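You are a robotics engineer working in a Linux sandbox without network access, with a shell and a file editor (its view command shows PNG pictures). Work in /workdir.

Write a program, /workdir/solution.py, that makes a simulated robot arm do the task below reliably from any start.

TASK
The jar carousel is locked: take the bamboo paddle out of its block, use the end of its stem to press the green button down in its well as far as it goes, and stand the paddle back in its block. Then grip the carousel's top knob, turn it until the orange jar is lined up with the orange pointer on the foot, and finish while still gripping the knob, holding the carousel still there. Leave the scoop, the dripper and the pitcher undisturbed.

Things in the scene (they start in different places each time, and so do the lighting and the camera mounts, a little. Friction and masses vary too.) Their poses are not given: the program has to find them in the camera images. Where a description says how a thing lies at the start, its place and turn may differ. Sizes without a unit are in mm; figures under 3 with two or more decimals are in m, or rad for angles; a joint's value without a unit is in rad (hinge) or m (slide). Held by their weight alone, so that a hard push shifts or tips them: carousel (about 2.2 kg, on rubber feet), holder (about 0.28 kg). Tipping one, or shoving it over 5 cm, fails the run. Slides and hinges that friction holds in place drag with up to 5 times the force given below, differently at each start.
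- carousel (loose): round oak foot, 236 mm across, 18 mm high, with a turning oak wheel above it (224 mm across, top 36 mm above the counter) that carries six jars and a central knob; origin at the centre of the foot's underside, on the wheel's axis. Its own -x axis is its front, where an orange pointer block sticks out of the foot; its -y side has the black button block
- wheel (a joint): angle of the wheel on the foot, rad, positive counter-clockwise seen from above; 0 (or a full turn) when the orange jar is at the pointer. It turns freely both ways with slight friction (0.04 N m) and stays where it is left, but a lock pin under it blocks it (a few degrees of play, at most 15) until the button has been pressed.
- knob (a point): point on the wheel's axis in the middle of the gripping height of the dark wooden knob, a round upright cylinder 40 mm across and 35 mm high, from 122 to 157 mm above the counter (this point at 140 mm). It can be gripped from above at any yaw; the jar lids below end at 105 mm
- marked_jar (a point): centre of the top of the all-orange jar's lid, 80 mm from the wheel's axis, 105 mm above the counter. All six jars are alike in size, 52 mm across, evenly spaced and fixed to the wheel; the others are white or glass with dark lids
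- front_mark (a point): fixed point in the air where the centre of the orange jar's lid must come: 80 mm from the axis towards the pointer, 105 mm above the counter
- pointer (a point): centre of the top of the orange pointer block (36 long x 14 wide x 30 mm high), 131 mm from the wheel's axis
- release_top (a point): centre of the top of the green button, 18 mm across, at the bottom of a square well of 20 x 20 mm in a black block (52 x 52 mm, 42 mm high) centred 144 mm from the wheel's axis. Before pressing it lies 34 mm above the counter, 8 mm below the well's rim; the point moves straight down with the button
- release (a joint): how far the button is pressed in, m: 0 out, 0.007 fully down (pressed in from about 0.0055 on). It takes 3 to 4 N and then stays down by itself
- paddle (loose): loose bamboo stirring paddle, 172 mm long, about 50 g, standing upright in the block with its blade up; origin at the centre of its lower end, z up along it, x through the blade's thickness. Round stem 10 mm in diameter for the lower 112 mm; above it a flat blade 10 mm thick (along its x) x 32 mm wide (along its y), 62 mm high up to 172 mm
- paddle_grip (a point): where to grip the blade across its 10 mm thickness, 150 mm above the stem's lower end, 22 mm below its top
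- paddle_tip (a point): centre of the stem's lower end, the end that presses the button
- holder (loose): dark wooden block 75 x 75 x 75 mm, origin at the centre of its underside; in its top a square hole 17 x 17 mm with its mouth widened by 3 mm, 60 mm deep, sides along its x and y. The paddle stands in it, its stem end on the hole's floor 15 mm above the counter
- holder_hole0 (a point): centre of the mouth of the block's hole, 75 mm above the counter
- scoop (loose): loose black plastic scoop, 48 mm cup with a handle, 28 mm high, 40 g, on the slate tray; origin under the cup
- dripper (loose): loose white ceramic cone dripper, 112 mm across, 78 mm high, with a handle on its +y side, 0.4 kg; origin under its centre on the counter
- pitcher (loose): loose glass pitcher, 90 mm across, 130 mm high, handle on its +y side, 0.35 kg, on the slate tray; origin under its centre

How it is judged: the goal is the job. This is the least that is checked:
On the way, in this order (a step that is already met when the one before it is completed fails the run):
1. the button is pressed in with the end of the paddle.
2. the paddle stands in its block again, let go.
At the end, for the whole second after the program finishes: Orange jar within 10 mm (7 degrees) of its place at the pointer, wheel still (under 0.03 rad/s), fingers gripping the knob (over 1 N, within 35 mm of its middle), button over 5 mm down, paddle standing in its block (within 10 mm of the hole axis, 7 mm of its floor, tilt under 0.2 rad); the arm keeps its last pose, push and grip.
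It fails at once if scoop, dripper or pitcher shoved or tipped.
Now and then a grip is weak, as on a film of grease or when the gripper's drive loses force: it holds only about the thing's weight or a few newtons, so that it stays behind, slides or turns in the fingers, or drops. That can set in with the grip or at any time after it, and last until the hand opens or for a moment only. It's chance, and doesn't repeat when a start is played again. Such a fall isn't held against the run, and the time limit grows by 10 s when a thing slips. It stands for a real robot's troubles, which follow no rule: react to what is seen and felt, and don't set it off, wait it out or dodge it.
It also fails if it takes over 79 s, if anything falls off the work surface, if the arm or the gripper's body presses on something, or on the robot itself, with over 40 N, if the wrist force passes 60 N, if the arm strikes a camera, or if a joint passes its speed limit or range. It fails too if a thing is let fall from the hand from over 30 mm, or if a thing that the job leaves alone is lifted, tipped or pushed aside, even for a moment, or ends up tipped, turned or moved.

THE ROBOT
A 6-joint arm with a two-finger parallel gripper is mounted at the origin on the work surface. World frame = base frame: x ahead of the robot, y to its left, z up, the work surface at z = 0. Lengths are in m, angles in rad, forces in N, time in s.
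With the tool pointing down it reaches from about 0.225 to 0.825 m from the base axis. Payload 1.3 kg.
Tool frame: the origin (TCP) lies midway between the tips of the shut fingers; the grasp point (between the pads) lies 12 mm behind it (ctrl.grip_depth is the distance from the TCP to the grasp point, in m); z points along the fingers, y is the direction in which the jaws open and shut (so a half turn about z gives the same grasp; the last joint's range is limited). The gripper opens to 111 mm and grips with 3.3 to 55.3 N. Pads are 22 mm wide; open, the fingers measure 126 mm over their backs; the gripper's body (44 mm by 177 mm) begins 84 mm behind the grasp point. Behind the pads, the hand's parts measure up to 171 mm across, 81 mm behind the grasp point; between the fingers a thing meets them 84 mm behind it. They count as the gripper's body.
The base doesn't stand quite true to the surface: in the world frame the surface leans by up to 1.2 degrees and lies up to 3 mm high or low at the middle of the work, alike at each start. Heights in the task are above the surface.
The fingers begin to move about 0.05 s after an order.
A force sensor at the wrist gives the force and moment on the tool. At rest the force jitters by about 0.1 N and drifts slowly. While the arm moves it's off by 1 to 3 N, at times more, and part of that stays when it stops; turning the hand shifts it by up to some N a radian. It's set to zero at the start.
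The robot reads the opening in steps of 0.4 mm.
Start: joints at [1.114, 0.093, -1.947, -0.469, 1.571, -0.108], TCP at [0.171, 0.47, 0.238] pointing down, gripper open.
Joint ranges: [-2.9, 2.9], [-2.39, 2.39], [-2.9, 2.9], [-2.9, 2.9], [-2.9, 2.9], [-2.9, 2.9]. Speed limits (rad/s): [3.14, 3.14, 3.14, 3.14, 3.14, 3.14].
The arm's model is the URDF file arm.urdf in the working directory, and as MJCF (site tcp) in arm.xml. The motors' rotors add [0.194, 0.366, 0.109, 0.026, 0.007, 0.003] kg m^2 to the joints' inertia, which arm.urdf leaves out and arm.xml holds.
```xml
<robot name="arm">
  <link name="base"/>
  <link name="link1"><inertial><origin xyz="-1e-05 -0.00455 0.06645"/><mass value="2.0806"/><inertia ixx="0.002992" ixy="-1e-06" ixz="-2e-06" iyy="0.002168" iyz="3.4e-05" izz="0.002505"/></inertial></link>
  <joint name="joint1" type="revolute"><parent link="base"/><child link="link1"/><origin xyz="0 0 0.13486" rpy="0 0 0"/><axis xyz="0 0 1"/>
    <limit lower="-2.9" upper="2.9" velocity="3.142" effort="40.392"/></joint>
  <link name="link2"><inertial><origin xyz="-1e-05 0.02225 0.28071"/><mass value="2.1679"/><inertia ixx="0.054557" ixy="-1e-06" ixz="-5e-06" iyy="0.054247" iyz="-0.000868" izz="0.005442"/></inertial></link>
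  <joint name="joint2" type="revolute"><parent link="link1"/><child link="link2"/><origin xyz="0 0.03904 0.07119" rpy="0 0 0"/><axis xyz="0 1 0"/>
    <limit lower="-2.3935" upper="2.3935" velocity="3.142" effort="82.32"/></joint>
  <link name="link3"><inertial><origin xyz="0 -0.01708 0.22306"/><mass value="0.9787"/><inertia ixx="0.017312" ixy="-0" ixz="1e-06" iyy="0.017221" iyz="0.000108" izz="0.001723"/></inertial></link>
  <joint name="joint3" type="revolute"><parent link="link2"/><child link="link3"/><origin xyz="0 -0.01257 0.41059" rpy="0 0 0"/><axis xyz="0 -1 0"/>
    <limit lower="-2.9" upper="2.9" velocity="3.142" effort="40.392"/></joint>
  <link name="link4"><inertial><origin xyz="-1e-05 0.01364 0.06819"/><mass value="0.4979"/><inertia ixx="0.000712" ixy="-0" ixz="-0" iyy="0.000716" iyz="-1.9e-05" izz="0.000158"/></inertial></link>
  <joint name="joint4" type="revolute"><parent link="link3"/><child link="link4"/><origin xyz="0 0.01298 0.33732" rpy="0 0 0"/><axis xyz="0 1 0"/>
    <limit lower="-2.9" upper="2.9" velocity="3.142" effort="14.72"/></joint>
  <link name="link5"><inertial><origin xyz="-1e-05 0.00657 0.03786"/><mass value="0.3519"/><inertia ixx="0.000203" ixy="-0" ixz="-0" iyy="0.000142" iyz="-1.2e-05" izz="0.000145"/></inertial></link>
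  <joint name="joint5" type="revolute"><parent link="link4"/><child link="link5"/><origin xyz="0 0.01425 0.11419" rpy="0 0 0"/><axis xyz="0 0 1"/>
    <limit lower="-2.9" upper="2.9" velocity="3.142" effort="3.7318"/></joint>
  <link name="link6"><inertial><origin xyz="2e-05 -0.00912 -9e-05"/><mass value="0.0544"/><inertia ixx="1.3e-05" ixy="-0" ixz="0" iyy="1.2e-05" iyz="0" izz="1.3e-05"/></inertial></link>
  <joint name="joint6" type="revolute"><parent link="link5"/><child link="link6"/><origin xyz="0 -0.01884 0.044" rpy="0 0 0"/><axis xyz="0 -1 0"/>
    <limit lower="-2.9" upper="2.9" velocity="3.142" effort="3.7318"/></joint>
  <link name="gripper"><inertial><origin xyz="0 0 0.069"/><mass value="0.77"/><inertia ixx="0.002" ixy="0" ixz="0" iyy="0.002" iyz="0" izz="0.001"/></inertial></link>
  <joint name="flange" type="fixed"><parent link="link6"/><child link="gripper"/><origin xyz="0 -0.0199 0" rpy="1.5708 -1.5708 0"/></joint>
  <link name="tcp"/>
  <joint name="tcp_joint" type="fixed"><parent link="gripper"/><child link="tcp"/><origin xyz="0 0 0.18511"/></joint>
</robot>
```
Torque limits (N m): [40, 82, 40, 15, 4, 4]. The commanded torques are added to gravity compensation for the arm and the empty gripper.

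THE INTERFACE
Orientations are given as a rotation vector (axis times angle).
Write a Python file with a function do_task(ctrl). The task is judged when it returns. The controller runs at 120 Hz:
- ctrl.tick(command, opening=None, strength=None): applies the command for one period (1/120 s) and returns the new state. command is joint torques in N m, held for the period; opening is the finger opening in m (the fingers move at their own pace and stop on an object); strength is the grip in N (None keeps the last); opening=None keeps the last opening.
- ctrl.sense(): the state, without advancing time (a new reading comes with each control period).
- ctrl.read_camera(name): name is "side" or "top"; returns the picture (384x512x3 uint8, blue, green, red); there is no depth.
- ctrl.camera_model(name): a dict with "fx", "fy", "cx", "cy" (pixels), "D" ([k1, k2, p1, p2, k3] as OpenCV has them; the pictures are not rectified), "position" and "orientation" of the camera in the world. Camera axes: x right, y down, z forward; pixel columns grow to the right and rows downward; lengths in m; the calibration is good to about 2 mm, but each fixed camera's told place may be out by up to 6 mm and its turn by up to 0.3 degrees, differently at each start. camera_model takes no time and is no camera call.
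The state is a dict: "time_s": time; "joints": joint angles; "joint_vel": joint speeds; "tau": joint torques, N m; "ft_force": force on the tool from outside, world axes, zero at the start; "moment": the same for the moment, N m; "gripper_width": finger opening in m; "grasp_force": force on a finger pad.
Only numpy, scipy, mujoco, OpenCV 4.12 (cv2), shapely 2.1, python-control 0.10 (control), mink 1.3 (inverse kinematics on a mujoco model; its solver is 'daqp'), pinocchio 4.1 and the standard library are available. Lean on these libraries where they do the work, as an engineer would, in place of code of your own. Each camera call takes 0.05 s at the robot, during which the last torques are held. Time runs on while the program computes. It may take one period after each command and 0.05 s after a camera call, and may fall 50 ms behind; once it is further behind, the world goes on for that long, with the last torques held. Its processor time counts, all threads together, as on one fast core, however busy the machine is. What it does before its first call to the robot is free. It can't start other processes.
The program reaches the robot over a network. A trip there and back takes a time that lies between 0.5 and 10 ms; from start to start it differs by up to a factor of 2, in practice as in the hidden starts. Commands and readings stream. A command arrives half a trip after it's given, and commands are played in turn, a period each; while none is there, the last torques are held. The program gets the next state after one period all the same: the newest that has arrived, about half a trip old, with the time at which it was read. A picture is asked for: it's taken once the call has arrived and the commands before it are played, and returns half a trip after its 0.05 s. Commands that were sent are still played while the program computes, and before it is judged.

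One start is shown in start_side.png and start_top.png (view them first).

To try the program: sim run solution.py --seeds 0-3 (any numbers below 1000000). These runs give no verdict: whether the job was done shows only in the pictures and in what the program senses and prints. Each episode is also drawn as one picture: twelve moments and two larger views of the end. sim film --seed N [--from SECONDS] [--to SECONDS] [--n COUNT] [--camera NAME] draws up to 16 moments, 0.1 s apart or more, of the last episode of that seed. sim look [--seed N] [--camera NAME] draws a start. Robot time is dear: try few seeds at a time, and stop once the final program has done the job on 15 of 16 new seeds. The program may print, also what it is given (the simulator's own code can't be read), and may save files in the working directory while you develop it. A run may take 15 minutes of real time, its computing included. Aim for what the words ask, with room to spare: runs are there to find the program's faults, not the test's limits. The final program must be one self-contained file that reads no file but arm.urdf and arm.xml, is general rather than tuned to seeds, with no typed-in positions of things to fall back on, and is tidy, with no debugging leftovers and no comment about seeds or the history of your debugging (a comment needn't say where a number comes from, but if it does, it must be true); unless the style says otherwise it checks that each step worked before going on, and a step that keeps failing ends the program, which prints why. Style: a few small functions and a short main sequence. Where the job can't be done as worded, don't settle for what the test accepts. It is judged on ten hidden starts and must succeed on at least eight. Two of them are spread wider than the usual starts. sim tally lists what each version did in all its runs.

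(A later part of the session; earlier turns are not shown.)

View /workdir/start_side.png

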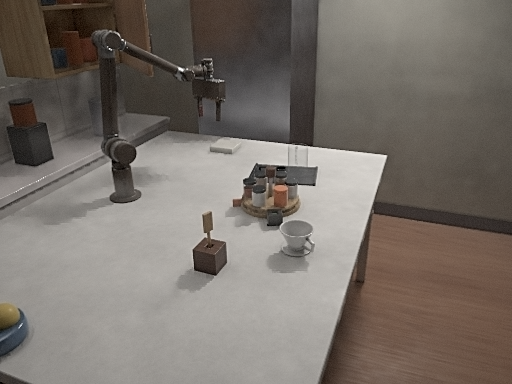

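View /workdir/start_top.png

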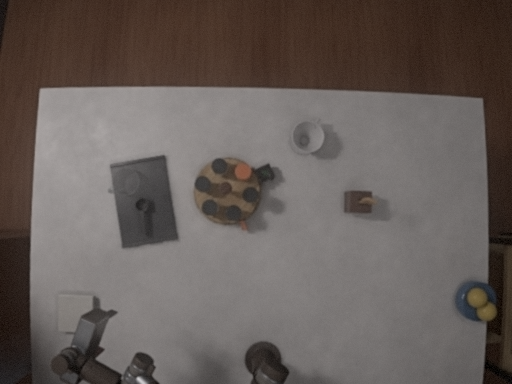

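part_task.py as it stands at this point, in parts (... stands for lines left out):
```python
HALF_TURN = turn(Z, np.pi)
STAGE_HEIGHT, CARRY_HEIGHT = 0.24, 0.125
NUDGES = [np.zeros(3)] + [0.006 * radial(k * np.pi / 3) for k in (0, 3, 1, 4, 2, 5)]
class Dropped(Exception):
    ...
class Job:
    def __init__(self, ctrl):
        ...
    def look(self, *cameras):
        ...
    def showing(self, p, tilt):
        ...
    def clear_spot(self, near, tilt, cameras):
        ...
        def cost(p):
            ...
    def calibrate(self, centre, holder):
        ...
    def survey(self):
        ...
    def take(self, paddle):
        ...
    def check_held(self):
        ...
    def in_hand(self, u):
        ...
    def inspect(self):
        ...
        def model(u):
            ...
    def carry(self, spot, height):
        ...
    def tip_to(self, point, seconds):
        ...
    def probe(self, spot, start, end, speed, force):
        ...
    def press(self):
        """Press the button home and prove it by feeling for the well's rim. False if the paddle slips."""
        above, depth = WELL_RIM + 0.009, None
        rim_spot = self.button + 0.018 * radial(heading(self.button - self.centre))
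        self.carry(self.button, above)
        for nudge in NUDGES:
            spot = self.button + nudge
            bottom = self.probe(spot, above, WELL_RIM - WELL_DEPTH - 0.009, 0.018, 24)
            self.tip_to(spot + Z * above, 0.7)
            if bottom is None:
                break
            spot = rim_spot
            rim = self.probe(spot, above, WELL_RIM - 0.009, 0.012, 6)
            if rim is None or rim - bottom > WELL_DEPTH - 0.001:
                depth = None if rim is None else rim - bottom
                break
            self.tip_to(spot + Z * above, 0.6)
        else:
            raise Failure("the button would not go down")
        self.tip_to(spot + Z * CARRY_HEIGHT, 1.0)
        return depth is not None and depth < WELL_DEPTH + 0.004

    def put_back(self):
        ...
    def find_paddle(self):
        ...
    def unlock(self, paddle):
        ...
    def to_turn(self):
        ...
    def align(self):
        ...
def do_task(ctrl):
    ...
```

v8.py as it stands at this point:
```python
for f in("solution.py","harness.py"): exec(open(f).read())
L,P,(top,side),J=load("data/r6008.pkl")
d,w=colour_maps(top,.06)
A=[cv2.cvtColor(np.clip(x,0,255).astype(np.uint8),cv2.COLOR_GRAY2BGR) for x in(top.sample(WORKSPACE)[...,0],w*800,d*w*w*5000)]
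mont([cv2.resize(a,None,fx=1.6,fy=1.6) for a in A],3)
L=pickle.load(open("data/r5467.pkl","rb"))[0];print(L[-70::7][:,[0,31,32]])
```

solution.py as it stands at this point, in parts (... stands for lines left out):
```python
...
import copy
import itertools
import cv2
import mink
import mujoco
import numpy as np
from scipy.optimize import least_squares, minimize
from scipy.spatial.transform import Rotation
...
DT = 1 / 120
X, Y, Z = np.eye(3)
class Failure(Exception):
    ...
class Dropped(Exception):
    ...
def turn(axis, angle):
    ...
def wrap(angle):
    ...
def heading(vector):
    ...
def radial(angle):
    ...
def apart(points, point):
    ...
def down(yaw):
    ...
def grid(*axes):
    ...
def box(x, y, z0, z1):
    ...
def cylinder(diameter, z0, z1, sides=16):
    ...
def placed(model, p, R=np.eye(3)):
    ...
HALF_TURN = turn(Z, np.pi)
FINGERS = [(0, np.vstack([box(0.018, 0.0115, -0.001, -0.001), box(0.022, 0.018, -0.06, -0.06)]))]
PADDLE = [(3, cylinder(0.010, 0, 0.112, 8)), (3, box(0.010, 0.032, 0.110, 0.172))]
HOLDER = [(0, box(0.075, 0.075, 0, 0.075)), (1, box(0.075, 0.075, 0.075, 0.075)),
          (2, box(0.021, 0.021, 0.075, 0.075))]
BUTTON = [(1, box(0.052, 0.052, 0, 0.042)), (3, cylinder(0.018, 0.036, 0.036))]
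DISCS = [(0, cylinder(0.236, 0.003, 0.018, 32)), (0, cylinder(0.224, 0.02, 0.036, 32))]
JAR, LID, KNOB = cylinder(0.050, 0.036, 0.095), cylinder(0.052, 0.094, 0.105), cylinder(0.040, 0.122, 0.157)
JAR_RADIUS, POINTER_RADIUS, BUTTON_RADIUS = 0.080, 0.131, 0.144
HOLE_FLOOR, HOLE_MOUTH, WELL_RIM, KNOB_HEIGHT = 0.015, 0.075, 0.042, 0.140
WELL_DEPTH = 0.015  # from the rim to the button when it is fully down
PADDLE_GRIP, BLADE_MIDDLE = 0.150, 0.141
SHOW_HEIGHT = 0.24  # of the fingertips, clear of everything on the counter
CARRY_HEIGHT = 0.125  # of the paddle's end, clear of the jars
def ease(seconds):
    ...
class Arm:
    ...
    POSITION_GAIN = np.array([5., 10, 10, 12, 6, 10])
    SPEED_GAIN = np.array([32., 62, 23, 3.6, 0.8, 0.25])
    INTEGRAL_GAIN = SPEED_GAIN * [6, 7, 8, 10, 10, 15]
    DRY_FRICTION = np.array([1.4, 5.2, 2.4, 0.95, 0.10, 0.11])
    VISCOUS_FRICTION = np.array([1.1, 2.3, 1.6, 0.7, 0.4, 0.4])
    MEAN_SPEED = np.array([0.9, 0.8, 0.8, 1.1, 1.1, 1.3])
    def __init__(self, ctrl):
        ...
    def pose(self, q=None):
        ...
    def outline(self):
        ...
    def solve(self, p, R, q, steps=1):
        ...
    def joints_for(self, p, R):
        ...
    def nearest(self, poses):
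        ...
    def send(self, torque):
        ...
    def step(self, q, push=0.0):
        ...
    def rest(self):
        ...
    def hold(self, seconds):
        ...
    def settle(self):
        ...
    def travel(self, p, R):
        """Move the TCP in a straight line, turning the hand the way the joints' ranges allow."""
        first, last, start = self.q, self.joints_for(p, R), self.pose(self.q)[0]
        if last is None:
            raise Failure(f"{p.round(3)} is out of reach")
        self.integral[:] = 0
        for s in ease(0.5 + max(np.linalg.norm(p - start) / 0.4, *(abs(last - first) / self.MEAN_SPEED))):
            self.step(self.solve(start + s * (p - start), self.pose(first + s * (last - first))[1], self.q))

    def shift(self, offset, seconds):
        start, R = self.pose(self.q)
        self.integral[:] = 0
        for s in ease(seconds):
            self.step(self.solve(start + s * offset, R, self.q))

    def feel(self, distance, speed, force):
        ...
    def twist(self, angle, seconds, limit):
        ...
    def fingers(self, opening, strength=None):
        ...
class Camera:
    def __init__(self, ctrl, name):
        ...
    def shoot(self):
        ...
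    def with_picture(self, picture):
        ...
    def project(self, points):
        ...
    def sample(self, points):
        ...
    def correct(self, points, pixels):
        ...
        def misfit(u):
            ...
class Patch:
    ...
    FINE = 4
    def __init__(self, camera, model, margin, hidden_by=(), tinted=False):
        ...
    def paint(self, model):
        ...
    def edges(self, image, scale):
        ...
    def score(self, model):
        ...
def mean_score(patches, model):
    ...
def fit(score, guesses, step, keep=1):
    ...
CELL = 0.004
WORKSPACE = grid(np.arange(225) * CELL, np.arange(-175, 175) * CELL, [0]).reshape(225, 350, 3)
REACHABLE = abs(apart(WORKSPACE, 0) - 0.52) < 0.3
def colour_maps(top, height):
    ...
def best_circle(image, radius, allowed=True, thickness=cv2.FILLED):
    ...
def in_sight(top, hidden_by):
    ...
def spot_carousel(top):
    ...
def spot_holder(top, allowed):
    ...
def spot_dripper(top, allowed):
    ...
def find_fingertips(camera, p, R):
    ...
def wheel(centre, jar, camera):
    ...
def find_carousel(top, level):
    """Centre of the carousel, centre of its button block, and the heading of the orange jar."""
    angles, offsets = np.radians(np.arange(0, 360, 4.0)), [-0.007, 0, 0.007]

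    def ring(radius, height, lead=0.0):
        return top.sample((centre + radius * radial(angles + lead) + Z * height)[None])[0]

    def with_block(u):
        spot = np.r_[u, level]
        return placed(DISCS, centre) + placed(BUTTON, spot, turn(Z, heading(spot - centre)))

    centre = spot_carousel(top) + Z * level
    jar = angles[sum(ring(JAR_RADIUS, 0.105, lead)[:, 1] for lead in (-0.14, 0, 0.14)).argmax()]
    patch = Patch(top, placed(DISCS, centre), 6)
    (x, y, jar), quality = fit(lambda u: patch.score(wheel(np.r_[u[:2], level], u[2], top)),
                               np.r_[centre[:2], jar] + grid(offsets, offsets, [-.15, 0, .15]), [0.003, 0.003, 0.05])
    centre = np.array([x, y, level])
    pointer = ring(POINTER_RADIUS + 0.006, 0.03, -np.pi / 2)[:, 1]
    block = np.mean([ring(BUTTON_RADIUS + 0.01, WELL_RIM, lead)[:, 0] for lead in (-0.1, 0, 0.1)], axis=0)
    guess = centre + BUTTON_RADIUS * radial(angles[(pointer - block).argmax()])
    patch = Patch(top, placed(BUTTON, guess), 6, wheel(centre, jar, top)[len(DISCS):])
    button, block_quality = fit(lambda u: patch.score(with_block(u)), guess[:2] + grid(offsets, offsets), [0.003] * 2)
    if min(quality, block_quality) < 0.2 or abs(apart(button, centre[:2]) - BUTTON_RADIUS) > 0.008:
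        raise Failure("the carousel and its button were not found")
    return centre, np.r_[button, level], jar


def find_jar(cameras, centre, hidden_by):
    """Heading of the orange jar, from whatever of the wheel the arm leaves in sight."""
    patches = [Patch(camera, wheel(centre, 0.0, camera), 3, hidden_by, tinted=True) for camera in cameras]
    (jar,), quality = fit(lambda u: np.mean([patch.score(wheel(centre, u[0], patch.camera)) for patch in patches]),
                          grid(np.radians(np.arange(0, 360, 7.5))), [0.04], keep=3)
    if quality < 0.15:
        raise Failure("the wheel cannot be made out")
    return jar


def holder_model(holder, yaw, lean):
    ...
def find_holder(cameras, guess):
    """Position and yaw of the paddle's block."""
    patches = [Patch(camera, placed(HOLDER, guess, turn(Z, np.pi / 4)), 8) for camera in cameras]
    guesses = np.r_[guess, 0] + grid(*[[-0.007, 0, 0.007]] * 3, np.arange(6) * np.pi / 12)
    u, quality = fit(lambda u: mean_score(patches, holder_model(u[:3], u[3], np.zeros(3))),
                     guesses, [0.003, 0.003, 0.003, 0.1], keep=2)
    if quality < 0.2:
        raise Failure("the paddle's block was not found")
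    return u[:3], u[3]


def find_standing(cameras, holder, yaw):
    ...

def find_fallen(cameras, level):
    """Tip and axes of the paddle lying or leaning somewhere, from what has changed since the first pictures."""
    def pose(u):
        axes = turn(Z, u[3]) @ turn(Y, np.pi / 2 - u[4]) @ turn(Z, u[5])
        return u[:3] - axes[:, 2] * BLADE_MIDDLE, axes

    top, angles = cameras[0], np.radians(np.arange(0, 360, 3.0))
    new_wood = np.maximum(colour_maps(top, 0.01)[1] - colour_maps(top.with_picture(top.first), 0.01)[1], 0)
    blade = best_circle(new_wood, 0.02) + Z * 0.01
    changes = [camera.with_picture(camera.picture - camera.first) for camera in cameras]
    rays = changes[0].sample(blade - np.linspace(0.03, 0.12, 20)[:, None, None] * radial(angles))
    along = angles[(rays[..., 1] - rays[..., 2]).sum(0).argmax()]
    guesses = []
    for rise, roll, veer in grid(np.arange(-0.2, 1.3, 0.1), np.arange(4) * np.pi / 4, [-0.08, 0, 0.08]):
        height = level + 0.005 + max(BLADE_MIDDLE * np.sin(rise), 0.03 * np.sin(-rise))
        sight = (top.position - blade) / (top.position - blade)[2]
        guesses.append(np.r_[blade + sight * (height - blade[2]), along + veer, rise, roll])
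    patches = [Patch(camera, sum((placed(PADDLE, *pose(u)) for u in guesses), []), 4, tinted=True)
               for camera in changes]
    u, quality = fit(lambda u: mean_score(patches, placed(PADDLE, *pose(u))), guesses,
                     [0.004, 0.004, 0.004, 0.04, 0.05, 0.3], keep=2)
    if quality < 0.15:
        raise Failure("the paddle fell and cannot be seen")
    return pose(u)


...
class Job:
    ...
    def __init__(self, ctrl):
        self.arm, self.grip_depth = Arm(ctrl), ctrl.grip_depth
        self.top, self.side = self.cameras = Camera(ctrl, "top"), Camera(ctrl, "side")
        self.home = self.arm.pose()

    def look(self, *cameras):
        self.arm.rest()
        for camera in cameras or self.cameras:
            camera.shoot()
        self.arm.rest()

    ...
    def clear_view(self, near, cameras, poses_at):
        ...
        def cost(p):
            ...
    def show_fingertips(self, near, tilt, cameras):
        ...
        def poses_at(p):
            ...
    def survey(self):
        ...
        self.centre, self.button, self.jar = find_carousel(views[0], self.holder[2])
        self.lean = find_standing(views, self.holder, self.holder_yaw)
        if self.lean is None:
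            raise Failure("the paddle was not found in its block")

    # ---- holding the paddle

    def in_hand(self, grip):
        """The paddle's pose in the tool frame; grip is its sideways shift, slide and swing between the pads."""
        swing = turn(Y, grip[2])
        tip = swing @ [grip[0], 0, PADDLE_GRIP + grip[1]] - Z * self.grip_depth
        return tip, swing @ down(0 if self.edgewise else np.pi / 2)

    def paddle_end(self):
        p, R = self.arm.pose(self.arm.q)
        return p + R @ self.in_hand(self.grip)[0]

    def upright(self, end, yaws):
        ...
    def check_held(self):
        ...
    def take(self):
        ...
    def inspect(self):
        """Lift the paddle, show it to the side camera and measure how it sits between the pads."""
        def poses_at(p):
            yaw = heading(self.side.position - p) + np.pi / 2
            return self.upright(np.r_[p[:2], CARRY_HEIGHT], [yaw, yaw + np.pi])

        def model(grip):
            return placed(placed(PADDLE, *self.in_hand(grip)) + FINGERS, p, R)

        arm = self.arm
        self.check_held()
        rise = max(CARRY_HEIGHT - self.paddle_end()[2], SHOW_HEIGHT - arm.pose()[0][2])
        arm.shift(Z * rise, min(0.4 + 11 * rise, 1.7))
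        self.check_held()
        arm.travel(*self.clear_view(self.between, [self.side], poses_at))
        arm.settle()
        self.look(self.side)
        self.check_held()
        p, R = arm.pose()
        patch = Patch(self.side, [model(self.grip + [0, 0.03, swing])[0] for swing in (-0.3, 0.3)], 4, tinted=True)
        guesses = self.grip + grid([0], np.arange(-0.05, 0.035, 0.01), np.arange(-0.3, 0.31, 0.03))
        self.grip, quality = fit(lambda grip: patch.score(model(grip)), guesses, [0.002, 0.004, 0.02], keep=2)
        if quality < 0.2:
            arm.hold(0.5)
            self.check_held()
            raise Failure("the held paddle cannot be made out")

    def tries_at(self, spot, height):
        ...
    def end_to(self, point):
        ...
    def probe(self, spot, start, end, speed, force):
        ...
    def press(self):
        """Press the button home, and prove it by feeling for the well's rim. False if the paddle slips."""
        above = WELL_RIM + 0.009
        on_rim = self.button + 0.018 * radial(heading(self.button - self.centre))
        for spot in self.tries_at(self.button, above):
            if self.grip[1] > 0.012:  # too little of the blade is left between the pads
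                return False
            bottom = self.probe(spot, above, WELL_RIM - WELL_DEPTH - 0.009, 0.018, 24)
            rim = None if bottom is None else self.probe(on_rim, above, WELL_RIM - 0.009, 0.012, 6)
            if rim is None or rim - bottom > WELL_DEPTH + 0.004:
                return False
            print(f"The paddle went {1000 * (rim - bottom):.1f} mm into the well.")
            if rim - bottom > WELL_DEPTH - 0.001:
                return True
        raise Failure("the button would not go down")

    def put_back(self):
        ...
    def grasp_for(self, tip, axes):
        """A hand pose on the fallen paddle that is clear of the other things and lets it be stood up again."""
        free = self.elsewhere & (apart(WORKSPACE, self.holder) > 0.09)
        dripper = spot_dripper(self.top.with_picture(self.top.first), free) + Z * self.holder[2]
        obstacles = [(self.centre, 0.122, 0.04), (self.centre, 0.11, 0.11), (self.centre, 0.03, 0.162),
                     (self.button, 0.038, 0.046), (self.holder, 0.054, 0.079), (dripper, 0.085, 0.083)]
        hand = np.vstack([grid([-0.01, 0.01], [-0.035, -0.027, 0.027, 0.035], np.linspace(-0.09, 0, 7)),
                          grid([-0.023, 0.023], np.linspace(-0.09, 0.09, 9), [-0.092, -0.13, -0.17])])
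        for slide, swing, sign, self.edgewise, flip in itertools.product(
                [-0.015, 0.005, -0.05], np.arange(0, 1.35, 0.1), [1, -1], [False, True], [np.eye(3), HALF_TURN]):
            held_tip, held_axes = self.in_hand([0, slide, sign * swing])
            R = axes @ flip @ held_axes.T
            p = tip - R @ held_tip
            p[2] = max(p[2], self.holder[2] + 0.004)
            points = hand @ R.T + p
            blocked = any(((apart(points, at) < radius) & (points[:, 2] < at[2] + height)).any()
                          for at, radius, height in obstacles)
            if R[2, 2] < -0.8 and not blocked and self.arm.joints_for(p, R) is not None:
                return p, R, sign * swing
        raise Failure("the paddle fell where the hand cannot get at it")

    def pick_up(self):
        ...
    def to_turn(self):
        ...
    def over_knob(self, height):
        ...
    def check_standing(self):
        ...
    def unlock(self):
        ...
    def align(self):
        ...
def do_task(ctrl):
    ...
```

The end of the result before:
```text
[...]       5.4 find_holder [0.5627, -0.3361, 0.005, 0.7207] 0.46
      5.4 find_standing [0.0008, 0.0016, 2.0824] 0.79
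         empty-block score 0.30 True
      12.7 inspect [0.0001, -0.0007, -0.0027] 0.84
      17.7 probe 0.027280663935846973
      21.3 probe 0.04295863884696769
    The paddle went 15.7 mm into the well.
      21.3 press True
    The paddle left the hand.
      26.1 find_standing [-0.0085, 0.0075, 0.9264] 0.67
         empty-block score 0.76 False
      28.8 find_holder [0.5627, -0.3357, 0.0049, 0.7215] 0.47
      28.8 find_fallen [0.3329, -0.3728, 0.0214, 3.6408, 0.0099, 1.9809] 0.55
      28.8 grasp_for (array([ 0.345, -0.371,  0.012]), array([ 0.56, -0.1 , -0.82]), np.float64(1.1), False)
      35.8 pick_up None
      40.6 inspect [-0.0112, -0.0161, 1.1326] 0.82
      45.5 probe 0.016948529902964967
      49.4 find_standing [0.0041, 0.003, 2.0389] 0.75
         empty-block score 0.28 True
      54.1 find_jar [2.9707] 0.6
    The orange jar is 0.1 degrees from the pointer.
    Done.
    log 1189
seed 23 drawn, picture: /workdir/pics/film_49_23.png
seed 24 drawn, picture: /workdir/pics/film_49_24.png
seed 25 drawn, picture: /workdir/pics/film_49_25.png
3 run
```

```bash
cd /workdir; python - <<'E'
s=open("solution.py").read()
s=s.replace('''            rim = None if bottom is None else self.probe(on_rim, above, WELL_RIM - 0.009, 0.012, 6)
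''','''            if bottom is None:
                return False
            if bottom > WELL_RIM - WELL_DEPTH / 2:  # it missed the well
                continue
            rim = self.probe(on_rim, above, WELL_RIM - 0.009, 0.012, 6)
''')
s=s.replace("min(quality, block_quality) < 0.2","min(quality, block_quality) < 0.12").replace('''    if quality < 0.2:
        raise Failure("the paddle's block''','''    if quality < 0.15:
        raise Failure("the paddle's block''')
s=s.replace('''    u, quality = fit(lambda u: mean_score(patches, placed(PADDLE, *pose(u))), guesses,
                     [0.004, 0.004, 0.004, 0.04, 0.05, 0.3], keep=2)
    if quality < 0.15:
        raise Failure("the paddle fell and cannot be seen")
    return pose(u)
''','''    u, quality = fit(score, guesses, [0.004, 0.004, 0.004, 0.04, 0.05, 0.3], keep=2)
    flat, flat_quality = fit(lambda u: score(lying(u)), [u[[0, 1, 3]]], [0.004, 0.004, 0.04])
    if quality < 0.15:
        raise Failure("the paddle fell and cannot be seen")
    return pose(lying(flat) if flat_quality > 0.85 * quality else u)
''').replace('''    top, angles = cameras[0]''','''    def lying(u):
        return np.r_[u[:2], level + 0.005, u[2], 0, 0]

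    def score(u):
        return mean_score(patches, placed(PADDLE, *pose(u)))

    top, angles = cameras[0]''')
open("solution.py","w").write(s)
E
cat > v10.py <<'E'
for f in("solution.py","harness.py"): exec(open(f).read())
_f=fit
def fit(*a,**k):
    r=_f(*a,**k);print("   ",r[0].round(3),round(r[1],2));return r
for t in(8124,6383,5644,1189):
    L,P,cams,J=load(f"data/r{t}.pkl")
    v=np.diff(L[:,7:13],axis=0)/np.diff(L[:,:1],axis=0).clip(.008);print(t,abs(v).max(0).round(2),L[abs(v).max(1).argmax(),0])
    e=[p for p in P[1:] if abs(p[0]["joints"][0]-1.114)<.02][0]
    for c,p in zip(cams,e[1]): c.first=c.picture;c.picture=p.astype(np.float32)
    find_fallen(cams,J["holder"][2])
E
OMP_NUM_THREADS=1 python v10.py
```

```text
8124 [1.45 0.95 1.13 2.01 1.39 2.08] 14.7917
    [ 0.458 -0.083  0.007  1.763 -0.004  0.095] 0.64
    [ 0.459 -0.084  1.761] 0.64
6383 [2.58 1.41 0.86 2.4  1.05 2.08] 27.425
    [ 0.286 -0.374  0.01   3.38   0.016  0.006] 0.55
    [ 0.286 -0.374  3.368] 0.55
5644 [2.18 0.81 0.98 1.88 1.44 2.06] 30.3917
    [ 0.36  -0.364  0.011  3.987  0.028  0.028] 0.64
    [ 0.36  -0.365  3.971] 0.62
1189 [2.58 1.23 0.93 1.87 0.99 2.21] 31.125
    [ 0.333 -0.373  0.021  3.641  0.01   1.981] 0.55
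    [ 0.336 -0.377  3.656] 0.21
```

```bash
cd /workdir; python - <<'E'
s=open("solution.py").read()
s=s.replace('''    u, quality = fit(score, guesses, [0.004, 0.004, 0.004, 0.04, 0.05, 0.3], keep=2)
    flat, flat_quality = fit(lambda u: score(lying(u)), [u[[0, 1, 3]]], [0.004, 0.004, 0.04])
''','''    u, quality = fit(lambda u: mean_score(patches, placed(PADDLE, *pose(u))), guesses,
                     [0.004, 0.004, 0.004, 0.04, 0.05, 0.3], keep=2)
''').replace("pose(lying(flat) if flat_quality > 0.85 * quality else u)","pose(u)")
a=s.index("    def lying(u)");b=s.index("    top, angles = cameras[0]");s=s[:a]+s[b:]
s=s.replace('"""Move the TCP in a straight line, turning the hand the way the joints\' ranges allow."""','"""Sweep the TCP evenly around the base, turning the hand the way the joints\' ranges allow."""')
s=s.replace('''        self.integral[:] = 0
        for s in ease(0.5 + max(''','''        self.integral[:] = 0
        ends = np.array([[apart(end, 0), heading(end), end[2]] for end in (start, p)])
        for s in ease(0.5 + max(''')
s=s.replace('''            self.step(self.solve(start + s * (p - start), self.pose(first + s * (last - first))[1], self.q))
''','''            radius, angle, height = [1 - s, s] @ ends
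            R = self.pose(first + s * (last - first))[1]
            self.step(self.solve(radius * radial(angle) + Z * height, R, self.q))
''')
open("solution.py","w").write(s)
E
cat > inj_a.py <<'E'
def HOOK(arm):   # knob slips mid-turn; button estimate 9 mm off
    t=arm.state["time_s"]
    if "align" in PHASE and 3.2<t-PHASE["align"][0]<3.7: arm.opening=0.044
    if "take" in PHASE and "x" not in PHASE: PHASE["x"]=1; JOB.button=JOB.button+0.009*radial(heading(JOB.button-JOB.centre))
E
cat > inj_d.py <<'E'
def HOOK(arm):   # dropped while hovering over the button
    if "end_to" in PHASE and 0.3<arm.state["time_s"]-PHASE["end_to"][0]<0.7: arm.opening=0.016
E
for x in a:20 d:26-28; do cat solution.py dbg.py inj_${x%:*}.py > dev.py; sim run dev.py --seeds ${x#*:} | cut -c1-170|grep -v empty-b; done
```

```text
seed 20: ran (59.67 s, 1.4 s of it while the program computed)
  peaks (forces smoothed over 0.04 s; joint_speed as a share of its limit): {'wrist_N': 26.24, 'joint_speed': 0.64}
  printed:
      5.1 find_holder [0.5145, -0.2714, 0.0046, 0.4692] 0.66
      5.1 find_standing [-0.0001, 0.0018, 0.3442] 0.84
      12.7 inspect [0.0012, -0.0011, 0.0085] 0.84
      17.1 probe 0.04218724225803501
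      19.8 inspect [0.0009, -0.0006, 0.0116] 0.85
      24.1 probe 0.04175183107897466
      26.8 probe 0.04187584677592908
      29.5 probe 0.04144589229974539
      33.3 probe 0.026881207819336714
      37.0 probe 0.042542764388590934
    The paddle went 15.7 mm into the well.
      37.0 press True
      39.7 inspect [0.0006, -0.0002, 0.0142] 0.85
      44.1 probe 0.01584717900616396
      48.6 find_standing [0.003, 0.0011, 2.056] 0.83
      53.7 find_jar [3.7448] 0.5
    The orange jar is -30.8 degrees from the pointer.
      58.2 find_jar [3.2216] 0.58
    The orange jar is -0.8 degrees from the pointer.
    Done.
    log 6008
seed 20 drawn, picture: /workdir/pics/film_50_20.png
1 run
seed 26: ran (70.6 s, 2.18 s of it while the program computed)
  peaks (forces smoothed over 0.04 s; joint_speed as a share of its limit): {'wrist_N': 25.6, 'joint_speed': 0.63}
  printed:
      4.8 find_holder [0.5647, -0.2159, 0.0031, 0.4481] 0.51
      4.8 find_standing [-0.0002, -0.0009, 0.8187] 0.43
      12.4 inspect [-0.0003, -0.0015, 0.0092] 0.86
    The paddle left the hand.
      16.8 find_standing [-0.0004, -0.0025, 1.9624] 0.38
      19.0 find_holder [0.5651, -0.2163, 0.0039, 0.4531] 0.5
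      19.0 find_fallen [0.7391, 0.1177, 0.0081, 1.1306, 0.0223, 0.0811] 0.61
      19.0 grasp_for (array([0.733, 0.107, 0.008]), array([-0.28, -0.44, -0.85]), np.float64(1.0), True)
      25.5 pick_up None
      30.2 inspect [-0.0118, -0.0164, 1.0295] 0.86
      35.1 probe 0.014801017943266867
      38.6 find_standing [-0.0041, 0.0065, 0.5216] 0.42
      45.2 inspect [0.0014, -0.0007, -0.0655] 0.87
      49.9 probe 0.02765903963523674
      52.7 probe 0.04325900855008304
    The paddle went 15.6 mm into the well.
      52.7 press True
      55.4 inspect [0.0019, -0.0002, -0.0709] 0.87
      59.9 probe 0.01581699215344444
      62.9 find_standing [0.0023, 0.0008, 2.1133] 0.43
      69.1 find_jar [3.6577] 0.51
    The orange jar is -0.3 degrees from the pointer.
    Done.
    log 165
seed 27: ran (66.18 s, 1.52 s of it while the program computed)
  peaks (forces smoothed over 0.04 s; joint_speed as a share of its limit): {'wrist_N': 27.14, 'joint_speed': 0.66}
  printed:
      5.5 find_holder [0.4491, -0.2432, 0.0058, 1.1601] 0.69
      5.5 find_standing [0.0011, 0.0001, 0.0182] 0.78
      13.1 inspect [-0.0013, -0.0004, 0.0102] 0.82
      17.4 probe 0.049812499393091875
      20.1 inspect [-0.0009, 0.022, 0.0178] 0.83
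      22.6 press False
      25.3 inspect [-0.0009, 0.0224, 0.0161] 0.84
      29.7 probe 0.015531317378618346
      34.5 find_standing [0.0023, -0.0007, 2.1103] 0.76
      40.1 inspect [0.0006, 0.0003, -0.0141] 0.84
      44.7 probe 0.02676040391019624
      48.3 probe 0.04235452057543945
    The paddle went 15.6 mm into the well.
      48.3 press True
      51.1 inspect [0.0001, -0.0005, -0.0096] 0.84
      55.5 probe 0.016061216061540567
      58.3 find_standing [0.0022, 0.0007, 2.1435] 0.75
      64.7 find_jar [3.2041] 0.52
    The orange jar is -0.1 degrees from the pointer.
    Done.
    log 4569
seed 28: ran (22.02 s, 1.32 s of it while the program computed)
  peaks (forces smoothed over 0.04 s; joint_speed as a share of its limit): {'wrist_N': 23.37, 'joint_speed': 0.57}
  printed:
      4.7 find_holder [0.4749, -0.3185, 0.006, 1.4283] 0.75
      4.7 find_standing [0.0003, 0.0007, 0.1834] 0.76
      12.7 inspect [0.0005, 0.0008, 0.0053] 0.83
    The paddle left the hand.
      17.8 find_standing [0.0131, 0.0075, 1.6379] 0.6
      20.1 find_holder [0.4752, -0.3187, 0.0062, 1.4284] 0.6
      20.1 find_fallen [0.6777, -0.2029, 0.0107, 4.8064, -0.0146, -0.0755] 0.43
    Stopped: the paddle fell where the hand cannot get at it
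    log 5345
seed 26 drawn, picture: /workdir/pics/film_53_26.png
seed 27 drawn, picture: /workdir/pics/film_53_27.png
seed 28 drawn, picture: /workdir/pics/film_53_28.png
3 run
```

```bash
cd /workdir; cat > v11.py <<'E'
for f in("solution.py","harness.py"): exec(open(f).read())
L,P,cams,J=load("data/r5345.pkl")
for c,p in zip(cams,P[-1][1]): c.first=c.picture;c.picture=p.astype(np.float32)
m=placed(PADDLE,*find_fallen(cams,J["holder"][2]))
mont([show(c,m,n=55,S=6) for c in cams],2)
E
python v11.py
```

View /workdir/z.png

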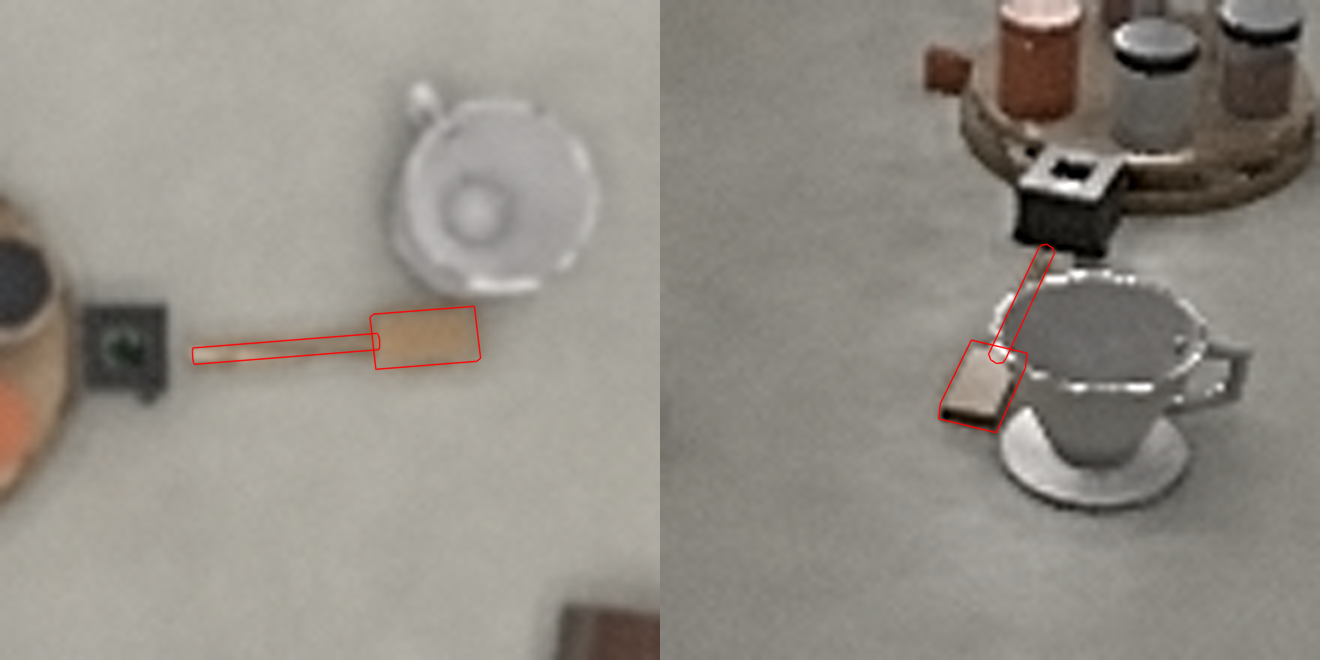

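```bash
cd /workdir; python - <<'E'
s=open("solution.py").read()
s=s.replace('''        self.home = self.arm.pose()
''','''        self.home = self.arm.pose()
        self.centre = self.button = self.jar = None  # the carousel, its button block, the orange jar's heading
        self.holder = self.holder_yaw = None
        self.lean = None  # of the paddle in its block; None when it is not there
        self.grip, self.edgewise = None, False  # how the paddle sits in the hand
        self.between = None  # a point between block and carousel, near which the hand is shown to the cameras
        self.elsewhere = None  # workspace map of what is neither carousel nor parked arm
''')
s=s.replace('''    def in_hand(self, grip):
        """The paddle's pose in the tool frame; grip is its sideways shift, slide and swing between the pads."""''','''    def in_hand(self, grip):
        """The paddle's pose in the tool frame; grip is its sideways shift, slide and swing between the pads.

        Edgewise, the pads are on the blade's edges instead of its faces.
        """''')
s=s.replace('''        for slide, swing, sign, self.edgewise, flip in itertools.product(''','''        for slide, swing, sign, edgewise, flip in itertools.product(''').replace('''            held_tip, held_axes =''','''            self.edgewise = edgewise
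            held_tip, held_axes =''')
open("solution.py","w").write(s)
E
python -m pyflakes solution.py 2>/dev/null; awk 'length>120' solution.py; wc -l solution.py; sim run solution.py --seeds 1000-1007 | cut -c1-150
```

```text
813 solution.py
seed 1000: ran (39.42 s, 1.0 s of it while the program computed)
  peaks (forces smoothed over 0.04 s; joint_speed as a share of its limit): {'wrist_N': 24.87, 'joint_speed': 0.64}
  printed:
    The paddle went 15.6 mm into the well.
    The orange jar is -1.1 degrees from the pointer.
    Done.
seed 1001: ran (37.46 s, 1.08 s of it while the program computed)
  peaks (forces smoothed over 0.04 s; joint_speed as a share of its limit): {'wrist_N': 25.58, 'joint_speed': 0.62}
  printed:
    The paddle went 15.7 mm into the well.
    The orange jar is 0.1 degrees from the pointer.
    Done.
seed 1002: ran (39.24 s, 1.06 s of it while the program computed)
  peaks (forces smoothed over 0.04 s; joint_speed as a share of its limit): {'wrist_N': 25.47, 'joint_speed': 0.64}
  printed:
    The paddle went 15.7 mm into the well.
    The orange jar is -0.2 degrees from the pointer.
    Done.
seed 1003: ran (41.08 s, 1.04 s of it while the program computed)
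  peaks (forces smoothed over 0.04 s; joint_speed as a share of its limit): {'wrist_N': 25.01, 'joint_speed': 0.66}
  printed:
    The paddle went 15.6 mm into the well.
    The orange jar is -0.6 degrees from the pointer.
    Done.
seed 1004: ran (38.62 s, 1.12 s of it while the program computed)
  peaks (forces smoothed over 0.04 s; joint_speed as a share of its limit): {'wrist_N': 25.7, 'joint_speed': 0.65}
  printed:
    The paddle went 15.6 mm into the well.
    The orange jar is 0.5 degrees from the pointer.
    Done.
seed 1005: ran (40.56 s, 1.1 s of it while the program computed)
  peaks (forces smoothed over 0.04 s; joint_speed as a share of its limit): {'wrist_N': 25.69, 'joint_speed': 0.66}
  printed:
    The paddle went 15.7 mm into the well.
    The orange jar is -0.4 degrees from the pointer.
    Done.
seed 1006: ran (40.91 s, 1.1 s of it while the program computed)
  peaks (forces smoothed over 0.04 s; joint_speed as a share of its limit): {'wrist_N': 25.04, 'joint_speed': 0.65}
  printed:
    The paddle went 15.6 mm into the well.
    The orange jar is -0.5 degrees from the pointer.
    Done.
seed 1007: ran (39.09 s, 1.05 s of it while the program computed)
  peaks (forces smoothed over 0.04 s; joint_speed as a share of its limit): {'wrist_N': 24.95, 'joint_speed': 0.55}
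  printed:
    The paddle went 15.5 mm into the well.
    The orange jar is -0.4 degrees from the pointer.
    Done.
seed 1000 drawn, picture: /workdir/pics/film_61_1000.png
seed 1001 drawn, picture: /workdir/pics/film_61_1001.png
seed 1002 drawn, picture: /workdir/pics/film_61_1002.png
seed 1003 drawn, picture: /workdir/pics/film_61_1003.png
seed 1004 drawn, picture: /workdir/pics/film_61_1004.png
seed 1005 drawn, picture: /workdir/pics/film_61_1005.png
seed 1006 drawn, picture: /workdir/pics/film_61_1006.png
seed 1007 drawn, picture: /workdir/pics/film_61_1007.png
8 run
```

```bash
cd /workdir; sim run solution.py --seeds 1008-1015 | cut -c1-150 | grep -v drawn
python - <<'E'
import cv2,glob,numpy as np
A=[]
for s in range(1000,1016):
    im=cv2.imread(glob.glob(f"pics/film_*_{s}.png")[0])[675:]
    a=np.hstack([im[90:310,110:480],im[130:350,770:1030]]);cv2.putText(a,str(s),(4,16),0,.6,(0,255,255),1);A.append(a)
A+=[A[0]*0]*2
cv2.imwrite("z.png",np.vstack([np.hstack(A[i:i+3]) for i in range(0,18,3)]))
E
```

View /workdir/z.png

```text
seed 1008: ran (48.23 s, 1.17 s of it while the program computed)
  peaks (forces smoothed over 0.04 s; joint_speed as a share of its limit): {'wrist_N': 25.1, 'joint_speed': 0.62}
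  printed:
    The paddle left the hand.
    The paddle went 15.6 mm into the well.
    The orange jar is 0.2 degrees from the pointer.
    Done.
seed 1009: ran (39.19 s, 1.06 s of it while the program computed)
  peaks (forces smoothed over 0.04 s; joint_speed as a share of its limit): {'wrist_N': 25.85, 'joint_speed': 0.66}
  printed:
    The paddle went 15.7 mm into the well.
    The orange jar is 0.4 degrees from the pointer.
    Done.
seed 1010: ran (38.56 s, 1.07 s of it while the program computed)
  peaks (forces smoothed over 0.04 s; joint_speed as a share of its limit): {'wrist_N': 25.03, 'joint_speed': 0.58}
  printed:
    The paddle went 15.6 mm into the well.
    The orange jar is 0.2 degrees from the pointer.
    Done.
seed 1011: ran (38.34 s, 1.18 s of it while the program computed)
  peaks (forces smoothed over 0.04 s; joint_speed as a share of its limit): {'wrist_N': 25.24, 'joint_speed': 0.55}
  printed:
    The paddle went 15.7 mm into the well.
    The orange jar is -0.5 degrees from the pointer.
    Done.
seed 1012: ran (39.93 s, 1.07 s of it while the program computed)
  peaks (forces smoothed over 0.04 s; joint_speed as a share of its limit): {'wrist_N': 25.65, 'joint_speed': 0.65}
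  printed:
    The paddle went 15.7 mm into the well.
    The orange jar is -0.0 degrees from the pointer.
    Done.
seed 1013: ran (40.44 s, 1.08 s of it while the program computed)
  peaks (forces smoothed over 0.04 s; joint_speed as a share of its limit): {'wrist_N': 25.77, 'joint_speed': 0.65}
  printed:
    The paddle went 15.6 mm into the well.
    The orange jar is -0.5 degrees from the pointer.
    Done.
seed 1014: ran (39.77 s, 1.12 s of it while the program computed)
  peaks (forces smoothed over 0.04 s; joint_speed as a share of its limit): {'wrist_N': 25.5, 'joint_speed': 0.65}
  printed:
    The paddle went 15.7 mm into the well.
    The orange jar is 0.3 degrees from the pointer.
    Done.
seed 1015: ran (38.05 s, 1.12 s of it while the program computed)
  peaks (forces smoothed over 0.04 s; joint_speed as a share of its limit): {'wrist_N': 25.73, 'joint_speed': 0.62}
  printed:
    The paddle went 15.7 mm into the well.
    The orange jar is 0.6 degrees from the pointer.
    Done.
8 run
```

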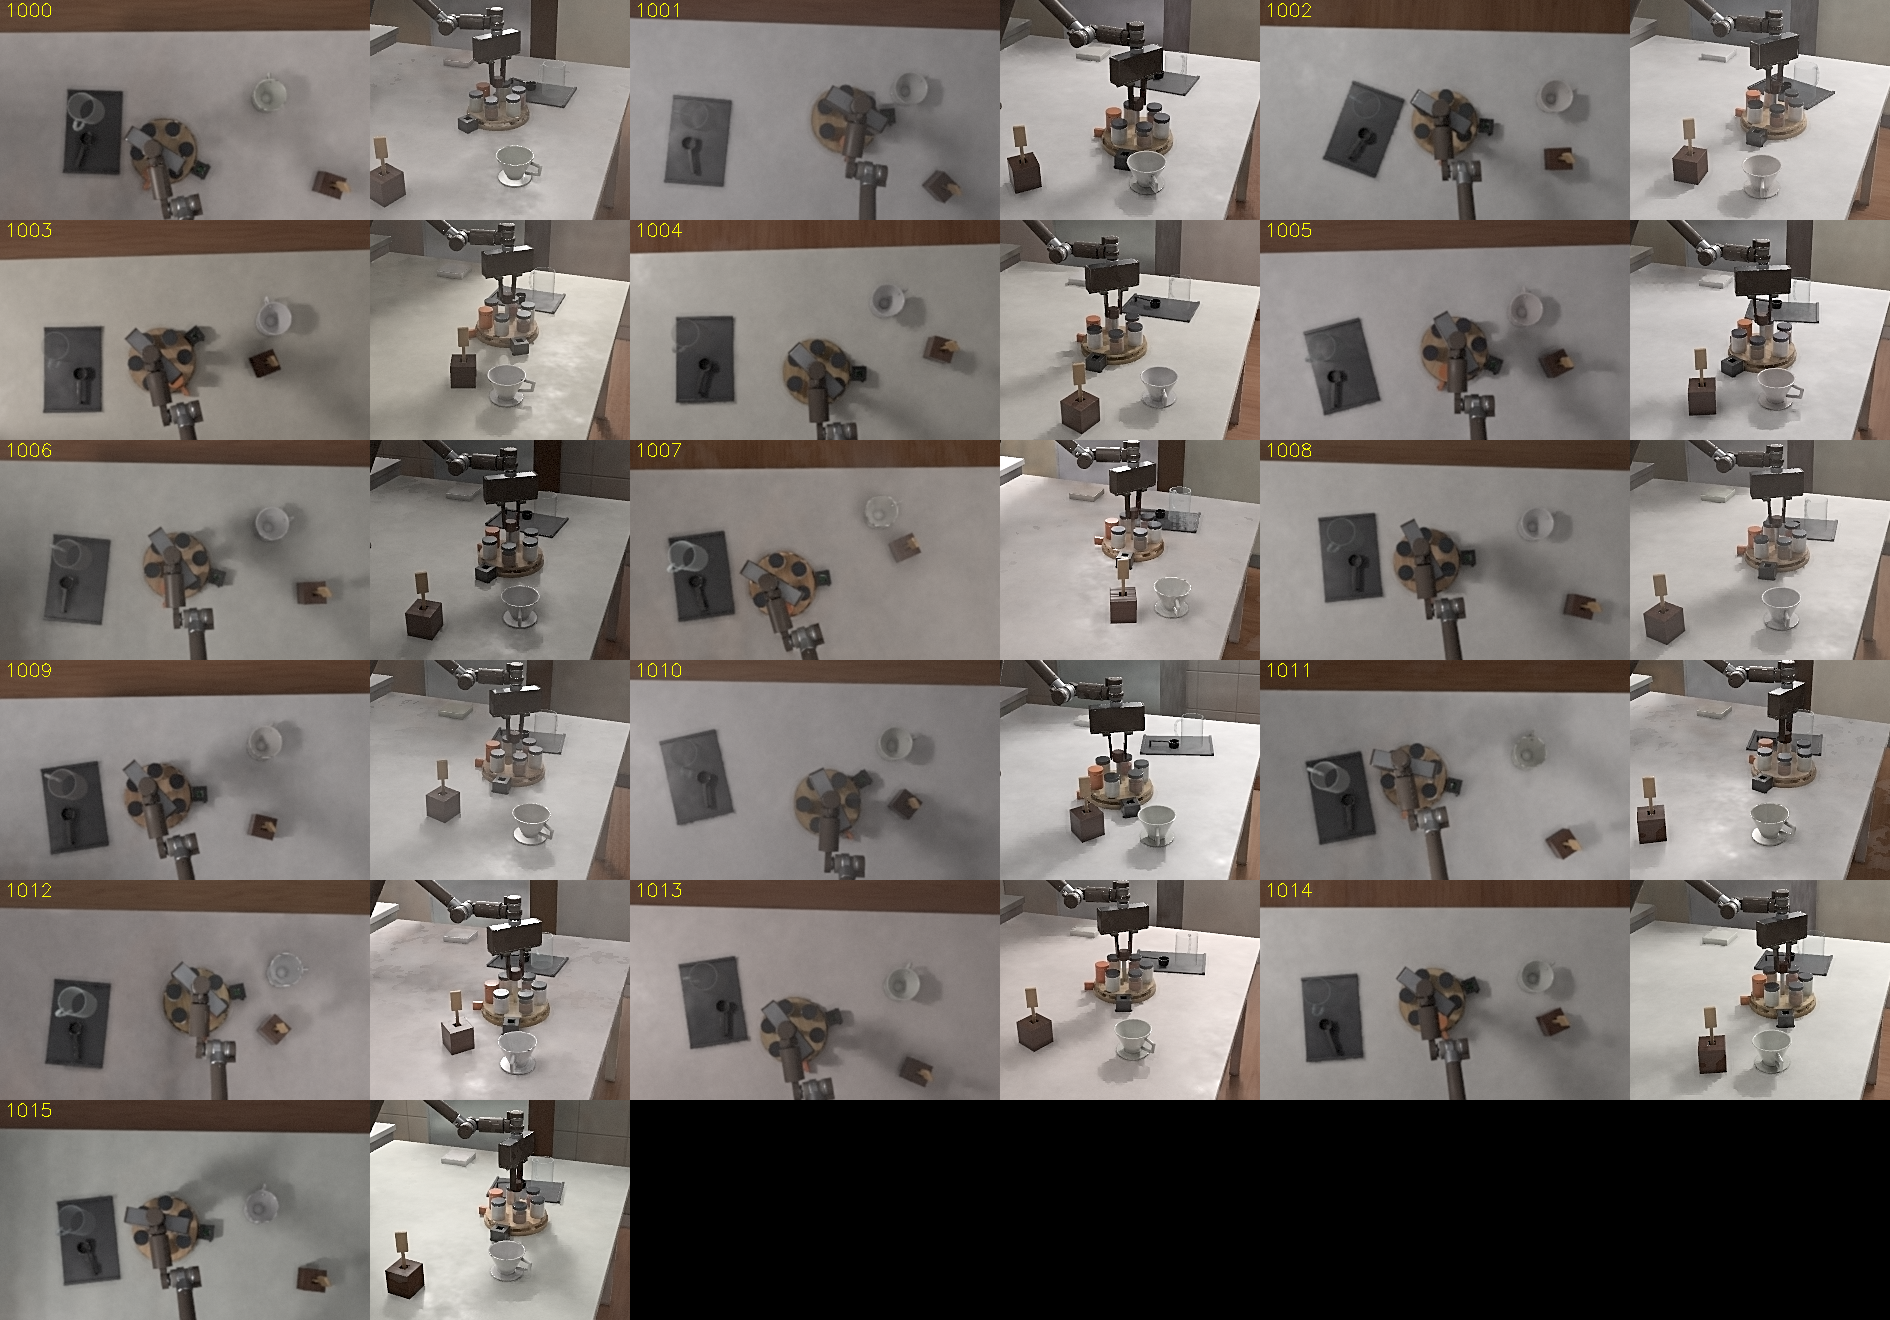

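```bash
cd /workdir; mkdir -p dev; for f in *.py; do [ $f = solution.py ] || mv $f dev/; done; mv data z*.png m_*.png pl.png dev/; ls; sim tally | tail -22 | cut -c1-170; grep -n -i "seed\|pickle\|open(" solution.py
```

```text
arm.urdf
arm.xml
dev
pics
solution.py
start_side.png
start_top.png
versions 1-2: 19 runs
version 3, p3.py: 1 runs, on seeds 1; peak wrist force 3 N, highest fall 0 mm, largest shift of a thing to be left alone 0 mm
version 4, dev.py: 2 runs, on seeds 0-1; peak wrist force 28 N, highest fall 0 mm, largest shift of a thing to be left alone 0 mm
version 5, p4.py: 1 runs, on seeds 0; peak wrist force 3 N, highest fall 0 mm, largest shift of a thing to be left alone 0 mm
version 6, dev.py: 6 runs, on seeds 2-7; peak wrist force 26 N, highest fall 0 mm, largest shift of a thing to be left alone 0 mm
version 7, dev.py: 12 runs, on seeds 7-18; peak wrist force 26 N, highest fall 0 mm, largest shift of a thing to be left alone 0 mm
version 8, dev.py: 3 runs, on seeds 20-22; peak wrist force 25 N, highest fall 126 mm, largest shift of a thing to be left alone 0 mm
version 9, dev.py: 1 runs, on seeds 20; peak wrist force 26 N, highest fall 2 mm, largest shift of a thing to be left alone 0 mm
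version 10, dev.py: 1 runs, on seeds 21; peak wrist force 26 N, highest fall 0 mm, largest shift of a thing to be left alone 0 mm
version 11, dev.py: 3 runs, on seeds 23-25; peak wrist force 26 N, highest fall 133 mm, largest shift of a thing to be left alone 0 mm
version 12, dev.py: 1 runs, on seeds 20; peak wrist force 26 N, highest fall 0 mm, largest shift of a thing to be left alone 0 mm
version 13, dev.py: 3 runs, on seeds 26-28; peak wrist force 27 N, highest fall 132 mm, largest shift of a thing to be left alone 0 mm
version 14, solution.py as it stands: 16 runs, on seeds 1000-1015; peak wrist force 26 N, highest fall 0 mm, largest shift of a thing to be left alone 0 mm
```

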